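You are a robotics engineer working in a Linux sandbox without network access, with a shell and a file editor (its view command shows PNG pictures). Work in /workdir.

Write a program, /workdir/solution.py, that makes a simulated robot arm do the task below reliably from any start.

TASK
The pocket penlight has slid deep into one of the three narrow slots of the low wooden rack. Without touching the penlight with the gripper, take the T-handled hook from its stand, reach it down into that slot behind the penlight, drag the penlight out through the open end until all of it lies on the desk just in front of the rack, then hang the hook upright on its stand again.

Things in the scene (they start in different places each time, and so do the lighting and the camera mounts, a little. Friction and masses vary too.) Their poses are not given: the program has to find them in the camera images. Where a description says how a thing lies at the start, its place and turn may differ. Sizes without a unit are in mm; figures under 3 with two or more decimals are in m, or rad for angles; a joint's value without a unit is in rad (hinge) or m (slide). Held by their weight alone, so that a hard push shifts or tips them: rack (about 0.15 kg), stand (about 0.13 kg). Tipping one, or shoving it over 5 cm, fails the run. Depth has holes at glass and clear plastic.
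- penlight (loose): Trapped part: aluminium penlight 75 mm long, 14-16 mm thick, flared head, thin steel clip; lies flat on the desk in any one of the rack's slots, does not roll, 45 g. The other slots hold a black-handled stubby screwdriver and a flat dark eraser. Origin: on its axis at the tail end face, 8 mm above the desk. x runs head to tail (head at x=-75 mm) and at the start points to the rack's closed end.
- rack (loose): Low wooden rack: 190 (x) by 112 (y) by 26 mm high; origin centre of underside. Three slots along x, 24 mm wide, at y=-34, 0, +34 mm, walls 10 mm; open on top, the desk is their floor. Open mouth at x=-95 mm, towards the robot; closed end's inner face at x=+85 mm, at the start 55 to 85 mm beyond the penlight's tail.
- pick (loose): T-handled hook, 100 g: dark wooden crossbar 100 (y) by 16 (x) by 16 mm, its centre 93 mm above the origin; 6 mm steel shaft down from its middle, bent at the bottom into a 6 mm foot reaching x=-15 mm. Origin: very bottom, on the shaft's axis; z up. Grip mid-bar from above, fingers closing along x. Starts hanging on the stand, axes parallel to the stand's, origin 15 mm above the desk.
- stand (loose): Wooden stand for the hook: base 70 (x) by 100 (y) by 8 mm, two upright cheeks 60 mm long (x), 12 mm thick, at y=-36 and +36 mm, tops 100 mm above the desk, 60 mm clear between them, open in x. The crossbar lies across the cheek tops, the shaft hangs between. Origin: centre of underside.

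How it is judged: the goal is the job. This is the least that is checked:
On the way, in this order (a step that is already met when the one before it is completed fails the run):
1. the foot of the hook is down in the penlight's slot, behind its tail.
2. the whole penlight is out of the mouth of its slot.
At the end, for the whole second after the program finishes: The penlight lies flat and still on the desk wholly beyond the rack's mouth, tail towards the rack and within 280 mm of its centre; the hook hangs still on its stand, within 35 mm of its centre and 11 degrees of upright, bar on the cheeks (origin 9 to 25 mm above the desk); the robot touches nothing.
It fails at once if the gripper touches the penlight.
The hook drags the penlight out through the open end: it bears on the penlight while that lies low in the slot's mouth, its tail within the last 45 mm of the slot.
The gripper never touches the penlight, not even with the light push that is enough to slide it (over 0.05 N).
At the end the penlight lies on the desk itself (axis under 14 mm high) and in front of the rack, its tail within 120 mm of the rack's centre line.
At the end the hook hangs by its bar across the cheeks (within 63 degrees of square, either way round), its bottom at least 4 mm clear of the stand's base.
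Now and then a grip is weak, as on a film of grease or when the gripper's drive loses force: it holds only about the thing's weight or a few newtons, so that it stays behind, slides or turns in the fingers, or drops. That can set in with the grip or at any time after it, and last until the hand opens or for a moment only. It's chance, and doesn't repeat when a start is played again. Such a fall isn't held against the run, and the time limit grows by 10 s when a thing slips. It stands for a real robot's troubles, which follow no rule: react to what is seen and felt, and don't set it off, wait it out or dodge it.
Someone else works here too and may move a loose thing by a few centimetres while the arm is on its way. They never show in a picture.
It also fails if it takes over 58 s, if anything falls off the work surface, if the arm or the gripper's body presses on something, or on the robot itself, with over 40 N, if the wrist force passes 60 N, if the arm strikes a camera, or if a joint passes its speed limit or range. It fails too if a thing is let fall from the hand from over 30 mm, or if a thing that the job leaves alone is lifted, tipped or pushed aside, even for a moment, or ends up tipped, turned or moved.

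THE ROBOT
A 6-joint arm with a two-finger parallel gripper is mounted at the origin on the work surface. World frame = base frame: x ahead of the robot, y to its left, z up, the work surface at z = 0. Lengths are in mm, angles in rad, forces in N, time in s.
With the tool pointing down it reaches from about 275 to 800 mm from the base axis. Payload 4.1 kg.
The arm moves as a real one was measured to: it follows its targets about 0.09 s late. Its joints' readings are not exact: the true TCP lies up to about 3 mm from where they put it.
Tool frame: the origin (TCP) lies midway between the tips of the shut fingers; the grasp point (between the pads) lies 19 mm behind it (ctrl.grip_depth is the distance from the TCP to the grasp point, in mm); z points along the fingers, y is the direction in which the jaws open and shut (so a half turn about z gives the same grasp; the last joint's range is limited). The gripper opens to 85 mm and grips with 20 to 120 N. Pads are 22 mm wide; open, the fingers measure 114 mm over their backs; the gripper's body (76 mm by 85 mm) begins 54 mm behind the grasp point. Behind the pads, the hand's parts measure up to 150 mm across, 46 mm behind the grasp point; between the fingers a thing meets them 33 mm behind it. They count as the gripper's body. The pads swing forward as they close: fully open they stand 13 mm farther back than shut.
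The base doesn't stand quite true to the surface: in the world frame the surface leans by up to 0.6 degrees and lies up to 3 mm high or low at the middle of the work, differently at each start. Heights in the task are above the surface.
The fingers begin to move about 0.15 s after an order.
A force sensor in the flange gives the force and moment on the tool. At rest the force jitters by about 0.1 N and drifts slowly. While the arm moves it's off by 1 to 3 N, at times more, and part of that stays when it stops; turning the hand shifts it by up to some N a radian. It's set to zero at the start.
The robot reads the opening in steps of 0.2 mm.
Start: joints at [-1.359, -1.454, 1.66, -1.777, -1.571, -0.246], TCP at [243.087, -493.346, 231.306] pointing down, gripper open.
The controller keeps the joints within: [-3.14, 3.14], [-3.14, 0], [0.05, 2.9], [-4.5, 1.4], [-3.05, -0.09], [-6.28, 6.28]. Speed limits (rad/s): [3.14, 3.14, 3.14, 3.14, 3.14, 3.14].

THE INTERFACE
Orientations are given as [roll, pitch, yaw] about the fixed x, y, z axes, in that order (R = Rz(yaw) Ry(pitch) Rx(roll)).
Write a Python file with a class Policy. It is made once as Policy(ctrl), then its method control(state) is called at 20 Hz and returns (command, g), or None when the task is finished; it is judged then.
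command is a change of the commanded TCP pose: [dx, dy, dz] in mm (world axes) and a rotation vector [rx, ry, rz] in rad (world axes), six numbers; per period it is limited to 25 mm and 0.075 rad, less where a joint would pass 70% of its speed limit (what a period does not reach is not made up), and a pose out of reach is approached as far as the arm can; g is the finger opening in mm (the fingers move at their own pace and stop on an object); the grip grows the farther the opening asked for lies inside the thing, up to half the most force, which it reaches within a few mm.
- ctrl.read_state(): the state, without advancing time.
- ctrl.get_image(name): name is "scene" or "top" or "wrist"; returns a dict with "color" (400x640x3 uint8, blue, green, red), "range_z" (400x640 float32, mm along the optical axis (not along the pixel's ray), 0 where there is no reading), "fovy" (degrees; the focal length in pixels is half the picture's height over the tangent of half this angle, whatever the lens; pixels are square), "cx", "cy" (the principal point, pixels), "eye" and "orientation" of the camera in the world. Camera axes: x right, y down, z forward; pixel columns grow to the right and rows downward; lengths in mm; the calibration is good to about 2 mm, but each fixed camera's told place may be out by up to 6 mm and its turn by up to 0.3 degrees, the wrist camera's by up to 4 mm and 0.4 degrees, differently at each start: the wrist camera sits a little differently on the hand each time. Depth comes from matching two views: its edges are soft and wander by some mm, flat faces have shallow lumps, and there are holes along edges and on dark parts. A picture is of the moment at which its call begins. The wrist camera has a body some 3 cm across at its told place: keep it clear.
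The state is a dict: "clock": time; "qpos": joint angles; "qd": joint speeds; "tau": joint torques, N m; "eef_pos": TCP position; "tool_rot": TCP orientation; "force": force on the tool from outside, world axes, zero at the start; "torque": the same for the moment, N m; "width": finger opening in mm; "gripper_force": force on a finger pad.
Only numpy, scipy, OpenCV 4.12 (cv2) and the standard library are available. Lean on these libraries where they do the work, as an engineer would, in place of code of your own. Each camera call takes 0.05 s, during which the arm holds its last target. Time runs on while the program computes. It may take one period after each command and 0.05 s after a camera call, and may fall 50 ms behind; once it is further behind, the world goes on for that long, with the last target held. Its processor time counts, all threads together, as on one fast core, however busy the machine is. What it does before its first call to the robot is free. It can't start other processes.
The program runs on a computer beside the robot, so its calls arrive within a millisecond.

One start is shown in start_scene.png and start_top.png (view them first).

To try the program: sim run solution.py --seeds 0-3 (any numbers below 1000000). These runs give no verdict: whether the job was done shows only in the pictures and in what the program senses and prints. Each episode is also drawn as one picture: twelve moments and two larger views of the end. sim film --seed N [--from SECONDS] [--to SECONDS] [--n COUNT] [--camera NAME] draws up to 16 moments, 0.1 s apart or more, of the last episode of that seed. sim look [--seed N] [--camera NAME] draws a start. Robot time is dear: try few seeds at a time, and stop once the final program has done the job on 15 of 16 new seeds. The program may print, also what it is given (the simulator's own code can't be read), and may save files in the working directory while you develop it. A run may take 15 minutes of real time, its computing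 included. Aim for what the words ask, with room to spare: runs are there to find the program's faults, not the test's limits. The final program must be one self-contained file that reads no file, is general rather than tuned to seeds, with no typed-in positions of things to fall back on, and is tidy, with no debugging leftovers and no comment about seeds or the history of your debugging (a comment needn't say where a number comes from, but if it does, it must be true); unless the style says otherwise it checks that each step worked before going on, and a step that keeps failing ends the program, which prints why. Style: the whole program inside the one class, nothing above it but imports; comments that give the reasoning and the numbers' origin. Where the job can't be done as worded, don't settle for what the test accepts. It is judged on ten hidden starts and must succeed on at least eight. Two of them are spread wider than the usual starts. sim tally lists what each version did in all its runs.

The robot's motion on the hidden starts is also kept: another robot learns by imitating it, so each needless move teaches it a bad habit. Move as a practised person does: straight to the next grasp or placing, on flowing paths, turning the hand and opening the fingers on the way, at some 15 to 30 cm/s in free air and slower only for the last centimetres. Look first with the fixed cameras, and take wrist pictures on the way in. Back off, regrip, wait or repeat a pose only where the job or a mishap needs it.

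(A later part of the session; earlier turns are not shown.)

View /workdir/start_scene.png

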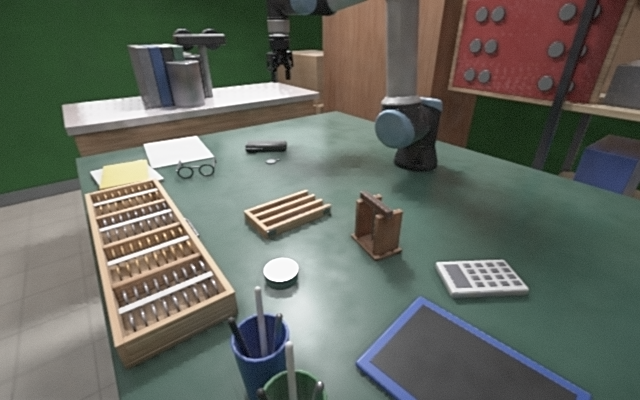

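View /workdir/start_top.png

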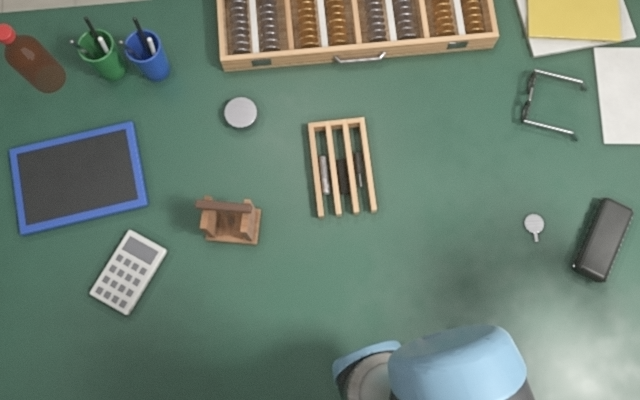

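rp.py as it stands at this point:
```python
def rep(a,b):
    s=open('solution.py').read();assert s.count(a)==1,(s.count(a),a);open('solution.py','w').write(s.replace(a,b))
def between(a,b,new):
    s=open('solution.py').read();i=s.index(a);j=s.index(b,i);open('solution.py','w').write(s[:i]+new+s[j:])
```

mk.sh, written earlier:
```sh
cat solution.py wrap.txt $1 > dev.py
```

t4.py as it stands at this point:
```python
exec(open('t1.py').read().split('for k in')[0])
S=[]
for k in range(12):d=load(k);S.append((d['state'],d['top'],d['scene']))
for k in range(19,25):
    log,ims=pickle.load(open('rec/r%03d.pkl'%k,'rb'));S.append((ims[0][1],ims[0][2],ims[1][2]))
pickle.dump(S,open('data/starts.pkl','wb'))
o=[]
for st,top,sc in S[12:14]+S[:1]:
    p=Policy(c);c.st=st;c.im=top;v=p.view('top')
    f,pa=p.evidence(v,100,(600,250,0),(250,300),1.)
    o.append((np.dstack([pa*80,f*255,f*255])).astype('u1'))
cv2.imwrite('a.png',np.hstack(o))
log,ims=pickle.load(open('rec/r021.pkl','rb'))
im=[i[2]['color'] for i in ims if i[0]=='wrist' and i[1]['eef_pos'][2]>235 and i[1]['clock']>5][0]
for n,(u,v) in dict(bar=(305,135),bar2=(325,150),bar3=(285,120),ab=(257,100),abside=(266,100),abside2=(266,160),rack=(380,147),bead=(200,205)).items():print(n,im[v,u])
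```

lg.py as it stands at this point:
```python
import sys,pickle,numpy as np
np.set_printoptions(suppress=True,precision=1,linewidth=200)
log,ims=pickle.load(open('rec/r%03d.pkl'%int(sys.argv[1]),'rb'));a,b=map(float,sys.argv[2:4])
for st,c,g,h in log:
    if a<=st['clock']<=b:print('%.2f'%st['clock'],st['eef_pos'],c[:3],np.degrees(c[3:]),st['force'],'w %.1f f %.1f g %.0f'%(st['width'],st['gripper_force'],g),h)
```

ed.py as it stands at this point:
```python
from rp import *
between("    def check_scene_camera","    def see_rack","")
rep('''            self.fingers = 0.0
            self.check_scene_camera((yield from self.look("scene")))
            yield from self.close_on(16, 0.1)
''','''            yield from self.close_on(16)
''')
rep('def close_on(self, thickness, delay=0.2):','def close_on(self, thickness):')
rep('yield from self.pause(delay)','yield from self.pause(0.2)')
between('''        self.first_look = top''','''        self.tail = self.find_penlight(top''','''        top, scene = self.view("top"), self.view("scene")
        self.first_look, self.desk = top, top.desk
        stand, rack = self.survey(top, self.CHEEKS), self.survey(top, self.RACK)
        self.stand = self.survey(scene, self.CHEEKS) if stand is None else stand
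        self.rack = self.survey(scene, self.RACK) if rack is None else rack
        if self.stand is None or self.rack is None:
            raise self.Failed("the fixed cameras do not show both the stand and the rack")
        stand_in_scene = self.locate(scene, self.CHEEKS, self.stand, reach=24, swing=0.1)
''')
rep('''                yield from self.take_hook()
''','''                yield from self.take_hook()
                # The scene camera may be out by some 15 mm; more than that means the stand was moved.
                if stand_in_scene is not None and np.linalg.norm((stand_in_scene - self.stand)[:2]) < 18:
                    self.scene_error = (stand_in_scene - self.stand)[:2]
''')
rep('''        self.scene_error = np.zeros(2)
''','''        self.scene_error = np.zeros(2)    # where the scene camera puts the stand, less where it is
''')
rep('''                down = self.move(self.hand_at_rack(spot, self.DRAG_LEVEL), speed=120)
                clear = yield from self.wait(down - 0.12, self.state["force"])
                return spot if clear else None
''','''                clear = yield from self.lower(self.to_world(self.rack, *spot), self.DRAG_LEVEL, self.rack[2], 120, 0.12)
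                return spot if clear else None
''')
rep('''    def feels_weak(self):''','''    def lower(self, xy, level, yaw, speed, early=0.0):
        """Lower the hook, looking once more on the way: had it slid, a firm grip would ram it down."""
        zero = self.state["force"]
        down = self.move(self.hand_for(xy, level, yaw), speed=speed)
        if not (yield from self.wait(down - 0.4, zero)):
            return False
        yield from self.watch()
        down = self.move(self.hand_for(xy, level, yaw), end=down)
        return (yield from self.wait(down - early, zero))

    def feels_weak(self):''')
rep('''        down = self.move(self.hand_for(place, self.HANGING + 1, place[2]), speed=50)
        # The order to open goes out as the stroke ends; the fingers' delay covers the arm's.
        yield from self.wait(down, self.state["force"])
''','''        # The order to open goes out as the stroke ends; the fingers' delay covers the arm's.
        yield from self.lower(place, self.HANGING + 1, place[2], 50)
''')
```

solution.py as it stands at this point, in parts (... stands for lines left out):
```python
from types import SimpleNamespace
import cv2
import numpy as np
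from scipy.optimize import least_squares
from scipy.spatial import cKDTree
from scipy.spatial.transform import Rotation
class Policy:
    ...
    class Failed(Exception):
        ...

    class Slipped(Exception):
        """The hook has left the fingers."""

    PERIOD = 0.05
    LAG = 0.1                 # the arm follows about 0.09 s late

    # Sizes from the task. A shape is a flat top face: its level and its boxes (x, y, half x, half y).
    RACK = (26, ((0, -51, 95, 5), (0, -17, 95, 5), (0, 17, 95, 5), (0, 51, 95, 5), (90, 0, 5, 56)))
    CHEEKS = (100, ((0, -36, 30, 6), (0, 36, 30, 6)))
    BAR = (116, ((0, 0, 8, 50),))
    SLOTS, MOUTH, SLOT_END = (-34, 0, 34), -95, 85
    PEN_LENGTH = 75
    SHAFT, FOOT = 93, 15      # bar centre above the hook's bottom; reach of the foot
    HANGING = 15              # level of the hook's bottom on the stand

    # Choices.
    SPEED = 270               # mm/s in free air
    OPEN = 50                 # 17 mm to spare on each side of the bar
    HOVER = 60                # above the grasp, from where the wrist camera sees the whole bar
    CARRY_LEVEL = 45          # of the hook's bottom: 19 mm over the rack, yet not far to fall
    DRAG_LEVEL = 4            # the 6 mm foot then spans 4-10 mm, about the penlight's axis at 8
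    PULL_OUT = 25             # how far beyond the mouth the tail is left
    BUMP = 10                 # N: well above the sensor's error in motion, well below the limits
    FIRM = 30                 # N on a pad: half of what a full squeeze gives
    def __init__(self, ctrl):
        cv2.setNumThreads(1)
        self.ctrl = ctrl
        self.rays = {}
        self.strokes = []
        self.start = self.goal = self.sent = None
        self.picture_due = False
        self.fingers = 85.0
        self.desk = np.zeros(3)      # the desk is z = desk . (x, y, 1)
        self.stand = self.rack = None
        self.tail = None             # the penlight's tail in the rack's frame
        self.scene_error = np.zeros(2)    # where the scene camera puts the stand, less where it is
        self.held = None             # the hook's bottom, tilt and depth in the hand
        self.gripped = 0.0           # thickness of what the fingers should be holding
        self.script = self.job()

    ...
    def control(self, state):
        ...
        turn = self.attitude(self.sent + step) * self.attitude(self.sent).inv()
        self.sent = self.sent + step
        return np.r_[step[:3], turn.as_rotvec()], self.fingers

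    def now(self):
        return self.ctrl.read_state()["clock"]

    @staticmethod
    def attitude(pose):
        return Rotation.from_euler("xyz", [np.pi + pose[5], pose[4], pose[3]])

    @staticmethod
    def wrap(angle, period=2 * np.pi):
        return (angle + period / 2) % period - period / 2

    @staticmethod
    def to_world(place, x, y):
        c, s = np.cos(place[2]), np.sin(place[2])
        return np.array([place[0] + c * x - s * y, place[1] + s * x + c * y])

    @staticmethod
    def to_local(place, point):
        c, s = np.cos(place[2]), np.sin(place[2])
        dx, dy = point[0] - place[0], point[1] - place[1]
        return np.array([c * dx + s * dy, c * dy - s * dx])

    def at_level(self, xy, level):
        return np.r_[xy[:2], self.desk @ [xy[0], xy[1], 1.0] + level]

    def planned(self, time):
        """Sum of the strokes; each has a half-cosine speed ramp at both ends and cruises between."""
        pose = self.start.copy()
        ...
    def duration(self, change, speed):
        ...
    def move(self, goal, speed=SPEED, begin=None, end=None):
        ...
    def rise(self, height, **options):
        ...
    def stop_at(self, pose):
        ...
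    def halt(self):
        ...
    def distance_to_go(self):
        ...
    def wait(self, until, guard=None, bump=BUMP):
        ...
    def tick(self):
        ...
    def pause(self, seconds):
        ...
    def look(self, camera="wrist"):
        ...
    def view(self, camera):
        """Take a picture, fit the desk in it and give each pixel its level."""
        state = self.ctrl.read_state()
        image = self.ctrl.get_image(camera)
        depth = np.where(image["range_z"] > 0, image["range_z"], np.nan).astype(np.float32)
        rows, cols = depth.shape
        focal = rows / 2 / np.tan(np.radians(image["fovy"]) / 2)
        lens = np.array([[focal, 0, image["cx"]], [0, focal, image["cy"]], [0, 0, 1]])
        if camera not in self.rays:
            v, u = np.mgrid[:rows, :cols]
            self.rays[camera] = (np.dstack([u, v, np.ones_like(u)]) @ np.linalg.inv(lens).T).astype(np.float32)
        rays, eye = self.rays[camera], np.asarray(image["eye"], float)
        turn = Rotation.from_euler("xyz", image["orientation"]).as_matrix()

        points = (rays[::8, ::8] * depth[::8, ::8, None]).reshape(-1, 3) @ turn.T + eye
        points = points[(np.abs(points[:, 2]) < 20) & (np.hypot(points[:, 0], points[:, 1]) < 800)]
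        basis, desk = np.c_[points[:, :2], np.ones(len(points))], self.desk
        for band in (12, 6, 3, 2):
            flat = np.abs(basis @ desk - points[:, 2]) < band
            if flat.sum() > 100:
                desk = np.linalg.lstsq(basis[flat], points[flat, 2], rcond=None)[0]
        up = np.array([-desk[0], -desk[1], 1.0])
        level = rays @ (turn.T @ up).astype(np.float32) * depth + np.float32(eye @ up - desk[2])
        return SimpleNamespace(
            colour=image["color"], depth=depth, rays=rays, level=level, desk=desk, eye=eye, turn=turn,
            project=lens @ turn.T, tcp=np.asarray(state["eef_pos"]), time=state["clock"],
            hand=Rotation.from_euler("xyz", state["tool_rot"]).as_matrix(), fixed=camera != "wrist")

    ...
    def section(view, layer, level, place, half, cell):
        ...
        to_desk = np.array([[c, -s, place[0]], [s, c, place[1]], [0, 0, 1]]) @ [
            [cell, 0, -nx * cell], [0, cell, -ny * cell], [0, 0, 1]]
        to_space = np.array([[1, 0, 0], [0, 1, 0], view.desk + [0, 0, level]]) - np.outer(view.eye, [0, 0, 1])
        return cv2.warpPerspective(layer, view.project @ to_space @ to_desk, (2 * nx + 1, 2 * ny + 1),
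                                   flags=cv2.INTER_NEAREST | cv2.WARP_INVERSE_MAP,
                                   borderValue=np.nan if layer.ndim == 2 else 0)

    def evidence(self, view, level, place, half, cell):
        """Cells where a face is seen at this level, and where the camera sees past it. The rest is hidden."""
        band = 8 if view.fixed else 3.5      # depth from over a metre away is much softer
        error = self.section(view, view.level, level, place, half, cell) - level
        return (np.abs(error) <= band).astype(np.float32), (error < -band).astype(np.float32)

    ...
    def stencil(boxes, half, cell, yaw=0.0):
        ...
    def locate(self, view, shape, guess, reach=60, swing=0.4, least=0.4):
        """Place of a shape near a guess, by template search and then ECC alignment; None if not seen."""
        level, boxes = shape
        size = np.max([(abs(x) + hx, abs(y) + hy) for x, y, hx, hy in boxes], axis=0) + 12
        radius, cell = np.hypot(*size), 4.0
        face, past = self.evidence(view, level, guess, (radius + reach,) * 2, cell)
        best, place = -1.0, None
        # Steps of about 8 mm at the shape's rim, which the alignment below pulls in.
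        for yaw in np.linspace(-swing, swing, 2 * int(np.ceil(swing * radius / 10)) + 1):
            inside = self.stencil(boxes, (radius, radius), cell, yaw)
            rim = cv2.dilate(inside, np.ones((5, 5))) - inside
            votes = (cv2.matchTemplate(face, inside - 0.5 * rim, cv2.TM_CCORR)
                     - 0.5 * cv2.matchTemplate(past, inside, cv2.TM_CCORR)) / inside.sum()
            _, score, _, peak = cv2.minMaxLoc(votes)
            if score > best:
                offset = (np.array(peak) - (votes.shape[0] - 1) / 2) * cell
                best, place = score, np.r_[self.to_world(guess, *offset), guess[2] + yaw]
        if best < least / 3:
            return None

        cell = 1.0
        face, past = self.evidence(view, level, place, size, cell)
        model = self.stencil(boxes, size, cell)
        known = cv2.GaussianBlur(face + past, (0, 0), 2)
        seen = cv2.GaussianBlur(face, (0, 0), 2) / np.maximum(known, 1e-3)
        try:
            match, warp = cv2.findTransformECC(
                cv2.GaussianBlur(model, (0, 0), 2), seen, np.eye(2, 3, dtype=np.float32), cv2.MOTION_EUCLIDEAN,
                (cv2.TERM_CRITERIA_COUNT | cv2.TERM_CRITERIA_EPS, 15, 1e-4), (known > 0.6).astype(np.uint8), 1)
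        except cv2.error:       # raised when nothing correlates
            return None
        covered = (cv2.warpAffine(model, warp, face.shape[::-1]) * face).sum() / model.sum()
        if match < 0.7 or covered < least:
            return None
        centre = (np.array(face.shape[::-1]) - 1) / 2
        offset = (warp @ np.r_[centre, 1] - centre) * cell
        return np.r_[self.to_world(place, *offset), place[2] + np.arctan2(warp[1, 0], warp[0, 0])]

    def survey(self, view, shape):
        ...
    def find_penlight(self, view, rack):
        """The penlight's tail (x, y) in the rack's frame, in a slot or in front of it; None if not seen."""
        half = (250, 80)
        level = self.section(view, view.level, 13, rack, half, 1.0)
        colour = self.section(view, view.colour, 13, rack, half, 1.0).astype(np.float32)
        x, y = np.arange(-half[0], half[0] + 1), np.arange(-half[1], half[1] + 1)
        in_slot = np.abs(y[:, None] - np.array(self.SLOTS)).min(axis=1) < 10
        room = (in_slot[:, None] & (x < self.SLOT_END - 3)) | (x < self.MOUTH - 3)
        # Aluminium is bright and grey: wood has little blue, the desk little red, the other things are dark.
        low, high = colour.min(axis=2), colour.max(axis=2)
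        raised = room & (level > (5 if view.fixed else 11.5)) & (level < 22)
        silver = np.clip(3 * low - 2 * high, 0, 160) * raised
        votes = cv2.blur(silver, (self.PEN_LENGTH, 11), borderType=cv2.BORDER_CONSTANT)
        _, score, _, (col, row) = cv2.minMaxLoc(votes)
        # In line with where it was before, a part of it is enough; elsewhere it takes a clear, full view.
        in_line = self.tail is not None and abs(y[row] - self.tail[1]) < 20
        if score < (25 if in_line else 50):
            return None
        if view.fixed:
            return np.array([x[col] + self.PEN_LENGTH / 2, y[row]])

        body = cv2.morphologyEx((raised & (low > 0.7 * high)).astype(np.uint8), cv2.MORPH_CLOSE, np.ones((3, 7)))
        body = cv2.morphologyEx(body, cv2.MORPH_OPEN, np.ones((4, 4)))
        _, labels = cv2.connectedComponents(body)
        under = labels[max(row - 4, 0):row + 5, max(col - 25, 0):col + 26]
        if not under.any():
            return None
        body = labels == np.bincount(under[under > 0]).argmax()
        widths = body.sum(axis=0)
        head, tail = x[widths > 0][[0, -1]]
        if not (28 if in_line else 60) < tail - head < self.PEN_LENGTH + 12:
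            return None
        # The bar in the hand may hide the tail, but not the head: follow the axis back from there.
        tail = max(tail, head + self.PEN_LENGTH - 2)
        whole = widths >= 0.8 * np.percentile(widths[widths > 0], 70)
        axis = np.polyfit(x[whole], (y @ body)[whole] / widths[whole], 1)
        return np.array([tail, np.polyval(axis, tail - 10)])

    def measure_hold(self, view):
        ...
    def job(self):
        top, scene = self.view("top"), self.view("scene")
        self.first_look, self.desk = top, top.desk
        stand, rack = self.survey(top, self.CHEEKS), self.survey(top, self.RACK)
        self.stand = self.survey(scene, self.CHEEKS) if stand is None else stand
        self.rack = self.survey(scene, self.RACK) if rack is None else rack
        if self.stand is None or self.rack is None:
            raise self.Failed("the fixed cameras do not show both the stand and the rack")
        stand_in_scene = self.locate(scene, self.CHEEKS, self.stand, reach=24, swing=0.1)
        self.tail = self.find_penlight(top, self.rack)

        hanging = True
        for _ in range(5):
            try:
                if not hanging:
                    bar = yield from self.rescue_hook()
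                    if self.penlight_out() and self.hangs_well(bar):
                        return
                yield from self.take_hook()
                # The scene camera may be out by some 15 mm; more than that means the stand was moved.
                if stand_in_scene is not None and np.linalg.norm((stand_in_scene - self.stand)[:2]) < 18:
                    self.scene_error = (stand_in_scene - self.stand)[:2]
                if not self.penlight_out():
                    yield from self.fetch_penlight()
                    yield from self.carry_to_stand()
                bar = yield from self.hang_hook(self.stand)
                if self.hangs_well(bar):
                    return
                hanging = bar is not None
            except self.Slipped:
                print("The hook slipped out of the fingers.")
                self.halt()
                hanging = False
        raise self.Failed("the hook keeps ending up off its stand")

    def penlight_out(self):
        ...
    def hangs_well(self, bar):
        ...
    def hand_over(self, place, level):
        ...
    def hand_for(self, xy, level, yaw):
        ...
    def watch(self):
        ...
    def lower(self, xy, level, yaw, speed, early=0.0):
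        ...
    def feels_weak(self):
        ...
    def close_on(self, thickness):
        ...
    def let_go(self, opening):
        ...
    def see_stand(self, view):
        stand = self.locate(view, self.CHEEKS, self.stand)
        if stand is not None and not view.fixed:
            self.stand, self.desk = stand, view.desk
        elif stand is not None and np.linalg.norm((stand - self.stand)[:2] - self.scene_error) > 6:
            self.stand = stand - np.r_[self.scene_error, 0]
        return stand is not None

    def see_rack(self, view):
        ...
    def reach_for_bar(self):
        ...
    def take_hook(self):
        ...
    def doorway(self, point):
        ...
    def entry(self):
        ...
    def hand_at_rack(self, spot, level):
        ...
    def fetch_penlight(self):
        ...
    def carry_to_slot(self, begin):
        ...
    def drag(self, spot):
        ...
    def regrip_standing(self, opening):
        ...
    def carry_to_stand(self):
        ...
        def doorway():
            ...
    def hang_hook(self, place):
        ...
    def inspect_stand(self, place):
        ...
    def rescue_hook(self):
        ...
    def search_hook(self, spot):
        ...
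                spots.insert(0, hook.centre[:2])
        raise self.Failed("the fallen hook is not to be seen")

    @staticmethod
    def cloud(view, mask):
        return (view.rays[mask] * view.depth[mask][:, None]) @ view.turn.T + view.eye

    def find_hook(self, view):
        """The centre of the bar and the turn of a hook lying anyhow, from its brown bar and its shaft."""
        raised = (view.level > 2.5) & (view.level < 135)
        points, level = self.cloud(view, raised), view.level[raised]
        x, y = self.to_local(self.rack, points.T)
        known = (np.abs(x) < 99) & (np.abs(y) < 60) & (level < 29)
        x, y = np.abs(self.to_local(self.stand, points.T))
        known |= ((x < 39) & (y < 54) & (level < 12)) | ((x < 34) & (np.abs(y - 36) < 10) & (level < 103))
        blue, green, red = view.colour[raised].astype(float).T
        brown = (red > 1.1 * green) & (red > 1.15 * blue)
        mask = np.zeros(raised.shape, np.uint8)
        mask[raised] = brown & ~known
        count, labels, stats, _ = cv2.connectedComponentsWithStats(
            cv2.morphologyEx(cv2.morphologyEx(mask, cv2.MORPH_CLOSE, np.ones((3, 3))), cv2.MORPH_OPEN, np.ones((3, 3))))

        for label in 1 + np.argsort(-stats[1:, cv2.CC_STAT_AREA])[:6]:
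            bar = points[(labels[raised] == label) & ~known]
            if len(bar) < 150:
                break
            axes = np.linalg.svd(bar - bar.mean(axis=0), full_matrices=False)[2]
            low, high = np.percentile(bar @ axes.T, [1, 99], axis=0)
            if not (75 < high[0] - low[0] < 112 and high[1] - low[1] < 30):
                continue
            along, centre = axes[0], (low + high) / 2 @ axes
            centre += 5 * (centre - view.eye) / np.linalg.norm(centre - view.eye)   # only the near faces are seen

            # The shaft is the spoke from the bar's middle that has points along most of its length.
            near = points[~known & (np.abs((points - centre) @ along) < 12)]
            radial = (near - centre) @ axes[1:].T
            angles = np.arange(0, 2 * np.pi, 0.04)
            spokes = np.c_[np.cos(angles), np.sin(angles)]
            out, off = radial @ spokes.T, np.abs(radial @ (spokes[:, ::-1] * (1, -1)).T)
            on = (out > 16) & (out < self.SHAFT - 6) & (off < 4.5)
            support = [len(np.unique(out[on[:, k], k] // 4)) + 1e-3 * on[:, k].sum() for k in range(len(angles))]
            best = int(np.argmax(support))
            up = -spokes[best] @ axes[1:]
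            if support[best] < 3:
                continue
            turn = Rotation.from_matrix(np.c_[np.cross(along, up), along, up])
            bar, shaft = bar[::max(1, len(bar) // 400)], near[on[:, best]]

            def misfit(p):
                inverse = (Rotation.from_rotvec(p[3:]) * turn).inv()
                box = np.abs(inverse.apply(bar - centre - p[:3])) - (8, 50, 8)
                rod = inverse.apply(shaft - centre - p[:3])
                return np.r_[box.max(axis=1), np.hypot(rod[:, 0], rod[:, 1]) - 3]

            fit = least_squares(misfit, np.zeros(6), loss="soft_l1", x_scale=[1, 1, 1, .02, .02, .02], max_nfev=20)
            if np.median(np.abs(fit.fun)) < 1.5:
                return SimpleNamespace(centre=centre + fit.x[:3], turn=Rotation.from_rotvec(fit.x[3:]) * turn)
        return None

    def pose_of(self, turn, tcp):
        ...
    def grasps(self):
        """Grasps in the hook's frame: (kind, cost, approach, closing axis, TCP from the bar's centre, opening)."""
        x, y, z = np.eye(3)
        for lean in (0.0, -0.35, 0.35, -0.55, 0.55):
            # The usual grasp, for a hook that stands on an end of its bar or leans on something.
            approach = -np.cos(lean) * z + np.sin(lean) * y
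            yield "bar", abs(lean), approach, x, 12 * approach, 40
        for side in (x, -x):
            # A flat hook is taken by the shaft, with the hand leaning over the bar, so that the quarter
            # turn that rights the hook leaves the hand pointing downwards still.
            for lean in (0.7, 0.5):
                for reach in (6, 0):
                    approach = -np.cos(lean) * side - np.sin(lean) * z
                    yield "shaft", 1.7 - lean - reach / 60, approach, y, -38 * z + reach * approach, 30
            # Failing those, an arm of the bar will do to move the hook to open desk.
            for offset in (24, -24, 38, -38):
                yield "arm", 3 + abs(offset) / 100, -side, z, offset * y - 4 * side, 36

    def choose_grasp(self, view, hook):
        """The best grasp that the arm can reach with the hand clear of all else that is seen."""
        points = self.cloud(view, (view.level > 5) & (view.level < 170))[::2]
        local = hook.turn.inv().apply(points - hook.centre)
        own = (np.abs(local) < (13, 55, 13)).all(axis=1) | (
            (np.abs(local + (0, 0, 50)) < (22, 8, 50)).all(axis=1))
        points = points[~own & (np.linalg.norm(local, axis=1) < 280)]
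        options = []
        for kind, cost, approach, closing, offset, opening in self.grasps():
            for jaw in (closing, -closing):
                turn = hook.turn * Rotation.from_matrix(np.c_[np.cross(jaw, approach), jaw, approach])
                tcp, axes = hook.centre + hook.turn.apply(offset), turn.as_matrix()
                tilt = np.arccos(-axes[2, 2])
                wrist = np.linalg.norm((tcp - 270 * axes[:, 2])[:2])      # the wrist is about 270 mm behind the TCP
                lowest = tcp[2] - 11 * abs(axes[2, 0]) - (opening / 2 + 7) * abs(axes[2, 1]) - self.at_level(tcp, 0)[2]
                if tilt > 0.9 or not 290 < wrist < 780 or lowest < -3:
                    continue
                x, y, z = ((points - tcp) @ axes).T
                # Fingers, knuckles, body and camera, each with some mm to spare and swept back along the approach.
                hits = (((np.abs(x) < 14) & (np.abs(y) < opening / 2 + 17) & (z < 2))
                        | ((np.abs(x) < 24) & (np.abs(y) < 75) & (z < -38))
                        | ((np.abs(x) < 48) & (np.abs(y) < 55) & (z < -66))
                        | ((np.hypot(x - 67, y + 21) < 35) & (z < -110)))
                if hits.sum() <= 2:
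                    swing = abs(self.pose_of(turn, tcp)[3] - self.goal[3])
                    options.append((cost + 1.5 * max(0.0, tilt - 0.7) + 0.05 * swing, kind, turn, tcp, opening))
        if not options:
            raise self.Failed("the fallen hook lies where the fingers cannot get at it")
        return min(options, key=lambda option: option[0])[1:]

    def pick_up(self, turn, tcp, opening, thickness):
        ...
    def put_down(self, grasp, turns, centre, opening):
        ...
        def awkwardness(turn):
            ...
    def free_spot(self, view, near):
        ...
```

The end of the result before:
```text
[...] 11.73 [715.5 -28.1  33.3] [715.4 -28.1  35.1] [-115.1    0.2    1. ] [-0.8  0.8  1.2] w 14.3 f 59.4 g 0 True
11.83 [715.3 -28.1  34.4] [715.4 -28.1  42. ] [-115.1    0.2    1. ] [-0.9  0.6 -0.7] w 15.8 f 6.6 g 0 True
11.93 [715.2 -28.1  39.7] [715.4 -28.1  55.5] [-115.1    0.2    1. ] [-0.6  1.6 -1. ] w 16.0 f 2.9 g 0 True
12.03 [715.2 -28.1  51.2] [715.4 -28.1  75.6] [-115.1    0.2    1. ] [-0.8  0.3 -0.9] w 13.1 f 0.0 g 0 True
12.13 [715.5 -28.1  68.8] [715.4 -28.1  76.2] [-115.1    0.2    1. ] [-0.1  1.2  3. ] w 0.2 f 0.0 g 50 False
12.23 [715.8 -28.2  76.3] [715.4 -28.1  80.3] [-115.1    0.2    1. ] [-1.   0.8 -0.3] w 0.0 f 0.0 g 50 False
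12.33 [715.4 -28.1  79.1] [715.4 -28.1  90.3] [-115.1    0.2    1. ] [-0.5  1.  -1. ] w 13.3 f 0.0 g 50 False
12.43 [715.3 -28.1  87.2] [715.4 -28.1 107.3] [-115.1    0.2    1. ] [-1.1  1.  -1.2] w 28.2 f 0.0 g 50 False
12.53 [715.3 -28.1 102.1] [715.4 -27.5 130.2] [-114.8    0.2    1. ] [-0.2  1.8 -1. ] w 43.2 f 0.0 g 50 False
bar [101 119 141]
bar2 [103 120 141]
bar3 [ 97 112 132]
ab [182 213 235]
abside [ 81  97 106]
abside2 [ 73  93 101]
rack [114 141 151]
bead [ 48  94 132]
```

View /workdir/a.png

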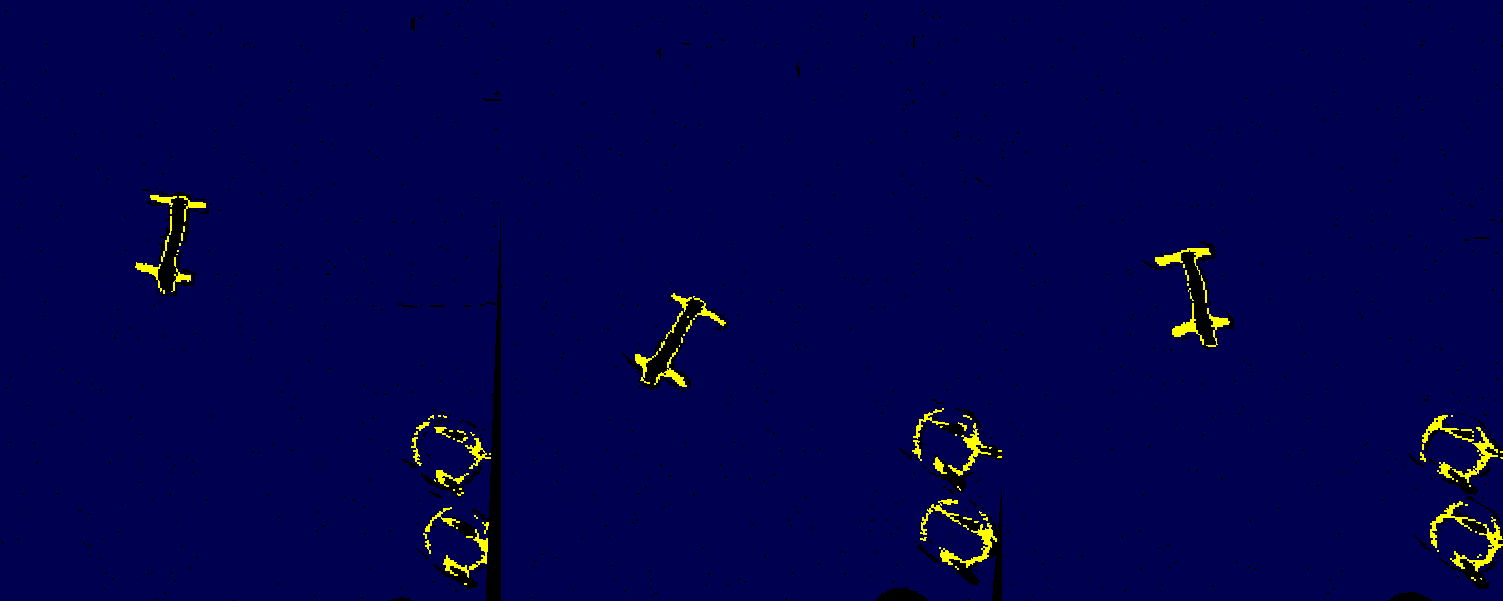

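```bash
cd /workdir; cat > ed.py <<'E'
from rp import *
between("    # Sizes from the task.","    SLOTS, MOUTH",'''    # Sizes from the task. A shape is a top face: (level, half its range of levels, boxes as x, y, half x, half y).
    RACK = (26, 0, ((0, -51, 95, 5), (0, -17, 95, 5), (0, 17, 95, 5), (0, 51, 95, 5), (90, 0, 5, 56)))
    CHEEKS = (100, 0, ((0, -36, 30, 6), (0, 36, 30, 6)))
    BAR = (116, 0, ((0, 0, 8, 50),))
    STAND_AND_HOOK = (104, 12, CHEEKS[2] + BAR[2])     # from afar the thin cheeks alone show too little
''')
rep('def evidence(self, view, level, place, half, cell):','def evidence(self, view, shape, place, half, cell):')
rep('''seen at this level, and''','''seen at the shape's level, and''')
rep('''        band = 8 if view.fixed else 3.5      # depth from over a metre away is much softer
''','''        level, spread, _ = shape
        band = spread + (8 if view.fixed else 3.5)      # depth from afar is much softer
''')
rep("        level, boxes = shape\n","        boxes = shape[2]\n")
rep("self.evidence(view, level, guess","self.evidence(view, shape, guess")
rep("self.evidence(view, level, place, size","self.evidence(view, shape, place, size")
rep("self.survey(top, self.CHEEKS)","self.survey(top, self.STAND_AND_HOOK)")
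rep("self.survey(scene, self.CHEEKS)","self.survey(scene, self.STAND_AND_HOOK)")
rep("if match < 0.7 or","if match < (0.55 if view.fixed else 0.7) or")
between("        blue, green, red = view.colour[raised]","            if len(bar) < 150",'''        for bar in self.brown_patches(view, raised, points, ~known):
''')
rep('''            if len(bar) < 150:
                break
''','')
rep('''    def find_hook(self, view):''','''    @staticmethod
    def brown_patches(view, raised, points, free):
        """The points of each large reddish-brown patch; a stricter hue parts the bar from pale wood it touches."""
        blue, green, red = view.colour[raised].astype(float).T
        for redness in (1.1, 1.15, 1.2):
            mask = np.zeros(raised.shape, np.uint8)
            mask[raised] = free & (red > redness * green) & (red > 1.15 * blue) & (blue > 0.45 * red)
            for operation in (cv2.MORPH_CLOSE, cv2.MORPH_OPEN):
                mask = cv2.morphologyEx(mask, operation, np.ones((3, 3)))
            _, labels, stats, _ = cv2.connectedComponentsWithStats(mask)
            for label in 1 + np.argsort(-stats[1:, cv2.CC_STAT_AREA])[:6]:
                patch = points[(labels[raised] == label) & free]
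                if len(patch) >= 150:
                    yield patch

    def find_hook(self, view):''')
E
python3 ed.py
cat > t5.py <<'E'
exec(open('t1.py').read().split('for k in')[0])
src=open('solution.py').read().replace("        if match < (","        self.q=np.round([best,match,covered],2)\n        if match < (").replace("        if best < least / 3:","        self.q=best\n        if best < least / 3:").replace("        if score < (25","        self.s=score\n        if score < (25")
exec(src)
for st,top,sc in pickle.load(open('data/starts.pkl','rb')):
    p=Policy(c);c.st=st;c.im=top;v=p.view('top');c.im=sc;w=p.view('scene')
    s=p.survey(v,p.STAND_AND_HOOK);q=p.q;r=p.survey(v,p.RACK);q2=p.q;t=p.find_penlight(v,r)
    s2=p.survey(w,p.STAND_AND_HOOK);q3=p.q;r2=p.survey(w,p.RACK);q4=p.q;s3=p.locate(w,p.CHEEKS,s,reach=24,swing=.1)
    print(s,q,r,q2,int(p.s),'| scene',None if s2 is None else s2-s,q3,None if r2 is None else r2-r,None if s3 is None else s3-s)
for k in (8,9,10,11,21,22,24):
    log,ims=pickle.load(open('rec/r%03d.pkl'%k,'rb'));p=Policy(c);c.st,c.im=ims[0][1:];v=p.view('top');p.stand=p.survey(v,p.STAND_AND_HOOK);p.rack=p.survey(v,p.RACK);p.goal=np.r_[0,0,0,-1.57,0,0]
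    for n,c.st,c.im in [i for i in ims if i[0]=='wrist' and i[1]['eef_pos'][2]>235 and i[1]['clock']>5][:3]:
        v=p.view(n);p.desk=v.desk;p.see_stand(v);p.see_rack(v);h=p.find_hook(v)
        try:g=h and p.choose_grasp(v,h)[0]
        except p.Failed as e:g=e
        print(k,h and (h.centre,h.turn.as_matrix().T.round(2).tolist()),g)
E
python3 t5.py
```

```text
[542.86 239.68  -0.2 ] [0.64 0.92 0.85] [ 585.25 -155.13   -0.24] [0.6  0.95 0.82] 96 | scene [-0.43 15.94 -0.13] [0.56 0.61 0.9 ] None None
[533.85 324.85  -0.24] [0.75 0.95 0.88] [589.76 -14.33   0.23] [0.59 0.95 0.86] 97 | scene [10.68  7.92  0.1 ] [0.59 0.66 0.93] [ 9.16 -1.78  0.  ] [15.63 -0.41  0.04]
[469.44 160.37  -0.27] [0.67 0.91 0.82] [524.39 -12.23   0.04] [0.49 0.93 0.8 ] 116 | scene [10.99 26.    0.15] [0.54 0.6  0.95] [ 5.98 11.24  0.01] [ 6.03 15.89  0.03]
[571.8  269.41  -0.1 ] [0.7  0.92 0.91] [611.64 -22.74  -0.2 ] [0.48 0.92 0.75] 89 | scene [-4.91 15.21  0.13] [0.52 0.57 0.9 ] [-4.35  9.05  0.  ] [10.51  8.83  0.12]
[432.   259.74  -0.36] [0.57 0.86 0.83] [496.8  -15.17  -0.11] [0.5  0.95 0.8 ] 103 | scene None [0.44 0.48 0.86] [7.81 5.86 0.03] [28.44  2.2   0.1 ]
[497.95 296.23  -0.49] [0.63 0.85 0.82] [569.14 -79.24  -0.21] [0.57 0.95 0.81] 81 | scene [13.37 24.52  0.01] [0.56 0.69 0.94] None [ 5.63 15.26 -0.02]
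[463.06 315.53   0.  ] [0.74 0.89 0.86] [578.76 -22.85  -0.13] [0.54 0.94 0.79] 117 | scene [ 1.42 15.    0.19] [0.59 0.6  0.93] [-0.05  8.27 -0.01] [ 3.15 10.08 -0.01]
[528.59 245.27  -0.02] [0.77 0.94 0.89] [638.22 -28.68   0.14] [0.67 0.96 0.86] 109 | scene None [0.48 0.47 0.81] [6.36 9.59 0.02] [28.74 11.65  0.15]
[475.7  219.69   0.47] [0.66 0.94 0.83] [549.62 -18.74   0.14] [0.51 0.93 0.77] 81 | scene None [0.52 0.44 0.74] [-5.14  5.21  0.01] [ 8.85 12.    0.02]
[362.8  310.62   0.77] [0.7  0.96 0.86] [533.08   2.92  -0.02] [0.5  0.94 0.78] 104 | scene [ 9.41 -1.47  0.1 ] [0.55 0.63 0.92] [11.22  8.77 -0.  ] [23.64 17.46 -0.02]
[420.   157.19   0.45] [0.6  0.96 0.83] [ 645.5  -115.84   -0.18] [0.59 0.96 0.82] 80 | scene [-4.25 10.95  0.11] [0.55 0.61 0.93] None [13.93 17.19  0.02]
[466.08 338.71  -0.53] [0.53 0.81 0.79] [525.17 -93.56  -0.24] [0.5  0.95 0.77] 86 | scene [16.54 20.38 -0.04] [0.57 0.68 0.94] None [ 7.78 11.27 -0.03]
[521.24 187.22   0.19] [0.63 0.93 0.78] [ 627.39 -103.3    -0.22] [0.59 0.96 0.79] 126 | scene None [0.53 0.52 0.89] None [14.27  6.62  0.1 ]
[522.49 286.8    0.53] [0.67 0.93 0.83] [602.3   -8.92  -0.08] [0.53 0.95 0.77] 124 | scene [ 0.58 11.05 -0.  ] [0.59 0.7  0.93] [ 7.64 16.36 -0.  ] [30.68 28.06  0.01]
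[564.09 259.64  -0.59] [0.61 0.87 0.87] [ 636.99 -102.14    0.25] [0.57 0.92 0.85] 128 | scene [14.76 16.33  0.23] [0.48 0.62 0.87] [7.24 4.64 0.01] [17.06  2.12 -0.01]
[494.4  302.27   0.15] [0.59 0.88 0.81] [ 613.79 -218.46   -0.07] [0.59 0.94 0.86] 70 | scene [11.15  4.56  0.13] [0.55 0.62 0.92] None [16.88  3.    0.1 ]
[425.94 308.26  -0.23] [0.57 0.8  0.78] [545.73  29.73  -0.11] [0.41 0.93 0.77] 113 | scene [-1.64 15.84  0.22] [0.6  0.63 0.95] [-6.13  5.58  0.  ] [-5.57  9.98  0.04]
[561.68 125.07  -0.56] [0.54 0.82 0.77] [628.26 -70.31  -0.16] [0.54 0.94 0.8 ] 121 | scene [12.85 23.42 -0.11] [0.5  0.57 0.87] [0.82 5.34 0.01] [-5.49 17.23 -0.01]
8 (array([569.26,  87.44,   5.62]), [[0.01, 0.0, -1.0], [0.57, 0.82, 0.01], [0.82, -0.57, 0.01]]) arm
8 (array([ 568.65, -211.1 ,    2.92]), [[0.01, 0.01, -1.0], [0.0, 1.0, 0.01], [1.0, -0.0, 0.01]]) shaft
8 (array([ 569.86, -214.9 ,    2.96]), [[0.01, 0.01, -1.0], [0.01, 1.0, 0.01], [1.0, -0.01, 0.01]]) shaft
9 (array([449.69, 225.07,  13.39]), [[0.0, 0.01, -1.0], [-0.16, 0.99, 0.01], [0.99, 0.16, 0.0]]) arm
9 (array([ 414.05, -150.03,   12.98]), [[-0.01, -0.0, 1.0], [-0.02, -1.0, -0.0], [1.0, -0.02, 0.01]]) shaft
9 (array([ 410.49, -150.04,   12.8 ]), [[-0.0, -0.0, 1.0], [-0.02, -1.0, -0.0], [1.0, -0.02, 0.0]]) shaft
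10 (array([552.6 , 276.63,  12.22]), [[0.0, 0.02, -1.0], [-0.77, 0.63, 0.01], [0.63, 0.77, 0.02]]) shaft
10 (array([553.4 , 274.6 ,  12.44]), [[0.01, 0.03, -1.0], [-0.78, 0.63, 0.01], [0.63, 0.78, 0.03]]) arm
10 (array([372.18, 173.08,  10.63]), [[0.01, 0.02, -1.0], [-0.02, 1.0, 0.02], [1.0, 0.02, 0.01]]) shaft
11 (array([589.68, 217.74,   7.59]), [[0.0, 0.01, -1.0], [-0.59, 0.81, 0.0], [0.81, 0.59, 0.01]]) shaft
11 (array([590.48, 215.65,   7.7 ]), [[0.0, 0.01, -1.0], [-0.6, 0.8, 0.0], [0.8, 0.6, 0.01]]) shaft
11 (array([591.95, 213.82,   7.78]), [[0.01, 0.01, -1.0], [-0.6, 0.8, 0.0], [0.8, 0.6, 0.01]]) shaft
21 (array([738.67, -65.24,  33.03]), [[0.52, 0.08, 0.85], [-0.77, 0.49, 0.42], [-0.38, -0.87, 0.31]]) the fallen hook lies where the fingers cannot get at it
21 (array([739.34, -66.27,  32.82]), [[0.41, -0.14, 0.9], [-0.78, 0.46, 0.43], [-0.47, -0.88, 0.08]]) the fallen hook lies where the fingers cannot get at it
21 None None
22 (array([ 761.19, -247.5 ,   10.73]), [[1.0, -0.06, -0.0], [-0.06, -1.0, -0.01], [0.0, 0.01, -1.0]]) the fallen hook lies where the fingers cannot get at it
24 (array([705.14, -49.82,  41.01]), [[0.02, -0.0, -1.0], [0.42, 0.91, 0.0], [0.91, -0.42, 0.02]]) arm
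24 (array([707.02, -52.62,  40.74]), [[0.02, -0.01, -1.0], [0.44, 0.9, 0.0], [0.9, -0.44, 0.02]]) arm
24 (array([ 572.38, -230.56,   15.02]), [[0.02, -0.01, -1.0], [0.03, 1.0, -0.01], [1.0, -0.03, 0.02]]) shaft
```

```bash
cd /workdir; cat > t6.py <<'E'
exec(open('t1.py').read().split('for k in')[0])
src=open('solution.py').read().replace("(8 if view.fixed else 3.5)","self.b").replace("        if match < (","        self.q=np.round([best,match,covered],2)\n        if match < (")
exec(src)
for k in (4,5,6,7,13,15,16,17,18,23,24):
    log,ims=pickle.load(open('rec/r%03d.pkl'%k,'rb'));p=Policy(c)
    tr=[l for l in open('rec/r%03d.txt'%k) if 'locate 100  [' in l][-1];tr=np.array(tr.split('[')[1].split(']')[0].split(),float)/[1,1,57.3]
    c.st,c.im=[i for i in ims if i[0]=='scene'][-1][1:];v=p.view('scene');out=[]
    for p.b in (8,4,2.5):
        for off in (0,30):
            r=p.locate(v,p.CHEEKS,tr+[off,-off,0]);out.append(None if r is None else (r-tr)[:2].round())
        out.append(p.q)
    print(k,*out)
E
python3 t6.py
```

```text
4 [10.  7.] [11.  7.] [0.64 0.84 0.95] [7. 5.] [7. 5.] [0.77 0.98 0.9 ] [7. 4.] [7. 4.] [0.73 0.97 0.8 ]
5 [0. 6.] [1. 6.] [0.72 0.91 0.97] [-2.  5.] [-2.  5.] [0.72 0.99 0.92] [-3.  4.] [-3.  4.] [0.68 0.99 0.8 ]
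6 [11.  4.] [11.  4.] [0.81 0.97 0.9 ] [10.  2.] [9. 2.] [0.63 0.97 0.74] [8. 1.] [8. 1.] [0.52 0.95 0.64]
7 [ 6. 10.] [ 6. 10.] [0.59 0.83 0.91] [4. 7.] [4. 7.] [0.64 0.94 0.76] [5. 5.] [4. 6.] [0.47 0.93 0.65]
13 [10.  7.] [10.  7.] [0.61 0.84 0.97] [7. 5.] [7. 5.] [0.72 0.97 0.92] [7. 4.] [7. 4.] [0.67 0.97 0.79]
15 [4. 9.] [4. 9.] [0.71 0.95 0.94] [1. 6.] [1. 6.] [0.73 0.98 0.81] [1. 5.] [0. 5.] [0.7  0.98 0.74]
16 [7. 5.] [7. 5.] [0.75 0.9  0.96] [5. 3.] [5. 3.] [0.82 0.98 0.86] [4. 2.] [4. 2.] [0.67 0.98 0.74]
17 [ 3. -1.] [ 3. -1.] [0.59 0.83 0.96] [ 1. -2.] [ 1. -2.] [0.81 0.96 0.89] [ 0. -3.] [ 0. -3.] [0.63 0.96 0.8 ]
18 [3. 9.] [3. 9.] [0.78 0.94 0.95] [0. 6.] [0. 6.] [0.63 0.99 0.86] [-1.  5.] [-1.  5.] [0.67 0.99 0.8 ]
23 [5. 8.] [5. 8.] [0.78 0.92 0.97] [2. 6.] [2. 6.] [0.69 0.97 0.84] [1. 5.] [1. 5.] [0.63 0.96 0.71]
24 [ 4. 13.] [ 5. 13.] [0.51 0.75 0.91] [2. 9.] [3. 9.] [0.66 0.94 0.81] [2. 8.] [2. 8.] [0.41 0.92 0.64]
```

```bash
cd /workdir; cat > ed.py <<'E'
from rp import *
between('''        top, scene = self.view("top")''','''        self.tail = self.find_penlight(top''','''        self.first_look = top = self.view("top")
        self.desk = top.desk
        self.stand, self.rack = self.survey(top, self.STAND_AND_HOOK), self.survey(top, self.RACK)
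        if self.stand is None:
            self.stand = self.survey(self.view("scene"), self.STAND_AND_HOOK)
        if self.rack is None:
            self.rack = self.survey(self.view("scene"), self.RACK)
        if self.stand is None or self.rack is None:
            raise self.Failed("the fixed cameras do not show both the stand and the rack")
''')
between("                # The scene camera may be out by some","                if not self.penlight_out():\n                    yield from self.fetch","")
between("        self.scene_error = np.zeros(2)","        self.held = None  ","")
between("        elif stand is not None and np.linalg.norm((stand - self.stand)[:2] - self.scene_error","        return stand is not None",'''        elif stand is not None and np.linalg.norm((stand - self.stand)[:2]) > 12:
            self.stand = stand       # a fixed camera may be out by 10 mm, so it only counts beyond that
''')
rep('''(8 if view.fixed else 3.5)      # depth from afar is much softer''','''(8 if view.camera == "top" else 3.5)      # depth from over a metre away is much softer''')
rep('''as_matrix(), fixed=camera != "wrist")''','''as_matrix(), camera=camera, fixed=camera != "wrist")''')
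rep(", time=state[\"clock\"],",",")
rep('''                yield "arm", 3 + abs(offset) / 100, -side, z, offset * y - 4 * side, 36
''','''                for lean in (0.0, -0.45, 0.45):
                    approach = -np.cos(lean) * side + np.sin(lean) * y
                    yield "arm", 3 + abs(offset) / 100 + abs(lean), approach, z, offset * y + 3 * approach, 36
''')
rep("290 < wrist < 780","290 < wrist < 800")
E
python3 ed.py; sed -i 's/(8 if view.fixed else 3.5)/XX/' t6.py; python3 t5.py | tail -8; sh mk.sh; sim run dev.py --seeds 14-21
```

```text
11 (array([591.95, 213.82,   7.78]), [[0.01, 0.01, -1.0], [-0.6, 0.8, 0.0], [0.8, 0.6, 0.01]]) shaft
21 (array([738.67, -65.24,  33.03]), [[0.52, 0.08, 0.85], [-0.77, 0.49, 0.42], [-0.38, -0.87, 0.31]]) the fallen hook lies where the fingers cannot get at it
21 (array([739.34, -66.27,  32.82]), [[0.41, -0.14, 0.9], [-0.78, 0.46, 0.43], [-0.47, -0.88, 0.08]]) arm
21 None None
22 (array([ 761.19, -247.5 ,   10.73]), [[1.0, -0.06, -0.0], [-0.06, -1.0, -0.01], [0.0, 0.01, -1.0]]) the fallen hook lies where the fingers cannot get at it
24 (array([705.14, -49.82,  41.01]), [[0.02, -0.0, -1.0], [0.42, 0.91, 0.0], [0.91, -0.42, 0.02]]) shaft
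24 (array([707.02, -52.62,  40.74]), [[0.02, -0.01, -1.0], [0.44, 0.9, 0.0], [0.9, -0.44, 0.02]]) arm
24 (array([ 572.38, -230.56,   15.02]), [[0.02, -0.01, -1.0], [0.03, 1.0, -0.01], [1.0, -0.03, 0.02]]) shaft
seed 14: ran (15.01 s, 0.16 s of it while the program computed)
  peaks (forces smoothed over 0.04 s; joint_speed as a share of its limit): {'wrist_N': 4.15, 'joint_speed': 0.44}
  printed:
    rec 25 t=13.7 min grip force 59 depth range -19.1 -19.0 | last pen ['9.55 pen [-119.     -1.89]']
seed 15: ran (14.41 s, 0.16 s of it while the program computed)
  peaks (forces smoothed over 0.04 s; joint_speed as a share of its limit): {'wrist_N': 8.65, 'joint_speed': 0.24}
  printed:
    rec 28 t=13.1 min grip force 59 depth range -19.5 -18.9 | last pen ['9.20 pen [-112.    -29.52]']
seed 16: ran (14.62 s, 0.12 s of it while the program computed)
  peaks (forces smoothed over 0.04 s; joint_speed as a share of its limit): {'wrist_N': 4.11, 'joint_speed': 0.22}
  printed:
    rec 26 t=13.3 min grip force 59 depth range -18.9 -18.7 | last pen ['9.57 pen [-117.     -0.33]']
seed 17: ran (16.14 s, 0.14 s of it while the program computed)
  peaks (forces smoothed over 0.04 s; joint_speed as a share of its limit): {'wrist_N': 4.16, 'joint_speed': 0.26}
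  printed:
    rec 27 t=14.8 min grip force 59 depth range -18.9 -18.7 | last pen ['10.14 pen [-117.      0.54]']
seed 18: ran (14.17 s, 0.12 s of it while the program computed)
  peaks (forces smoothed over 0.04 s; joint_speed as a share of its limit): {'wrist_N': 4.1, 'joint_speed': 0.23}
  printed:
    rec 30 t=12.9 min grip force 59 depth range -18.9 -18.7 | last pen ['9.17 pen [-117.    -35.27]']
seed 19: ran (14.78 s, 0.13 s of it while the program computed)
  peaks (forces smoothed over 0.04 s; joint_speed as a share of its limit): {'wrist_N': 4.13, 'joint_speed': 0.27}
  printed:
    rec 32 t=13.5 min grip force 58 depth range -19.6 -19.5 | last pen ['9.48 pen [-117.    -35.16]']
seed 20: ran (12.6 s, 0.15 s of it while the program computed)
  peaks (forces smoothed over 0.04 s; joint_speed as a share of its limit): {'wrist_N': 3.96, 'joint_speed': 0.3}
  printed:
    rec 29 t=11.3 min grip force 58 depth range -18.7 -18.6 | last pen ['8.10 pen [-118.     31.92]']
seed 21: ran (14.35 s, 0.1 s of it while the program computed)
  peaks (forces smoothed over 0.04 s; joint_speed as a share of its limit): {'wrist_N': 4.15, 'joint_speed': 0.27}
  printed:
    rec 31 t=13.1 min grip force 9 depth range -18.9 -16.2 | last pen ['9.25 pen [-118.    -33.86]']
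seed 14 drawn, picture: /workdir/pics/film_46_14.png
seed 15 drawn, picture: /workdir/pics/film_46_15.png
seed 16 drawn, picture: /workdir/pics/film_46_16.png
seed 17 drawn, picture: /workdir/pics/film_46_17.png
seed 18 drawn, picture: /workdir/pics/film_46_18.png
seed 19 drawn, picture: /workdir/pics/film_46_19.png
seed 20 drawn, picture: /workdir/pics/film_46_20.png
seed 21 drawn, picture: /workdir/pics/film_46_21.png
8 run
```

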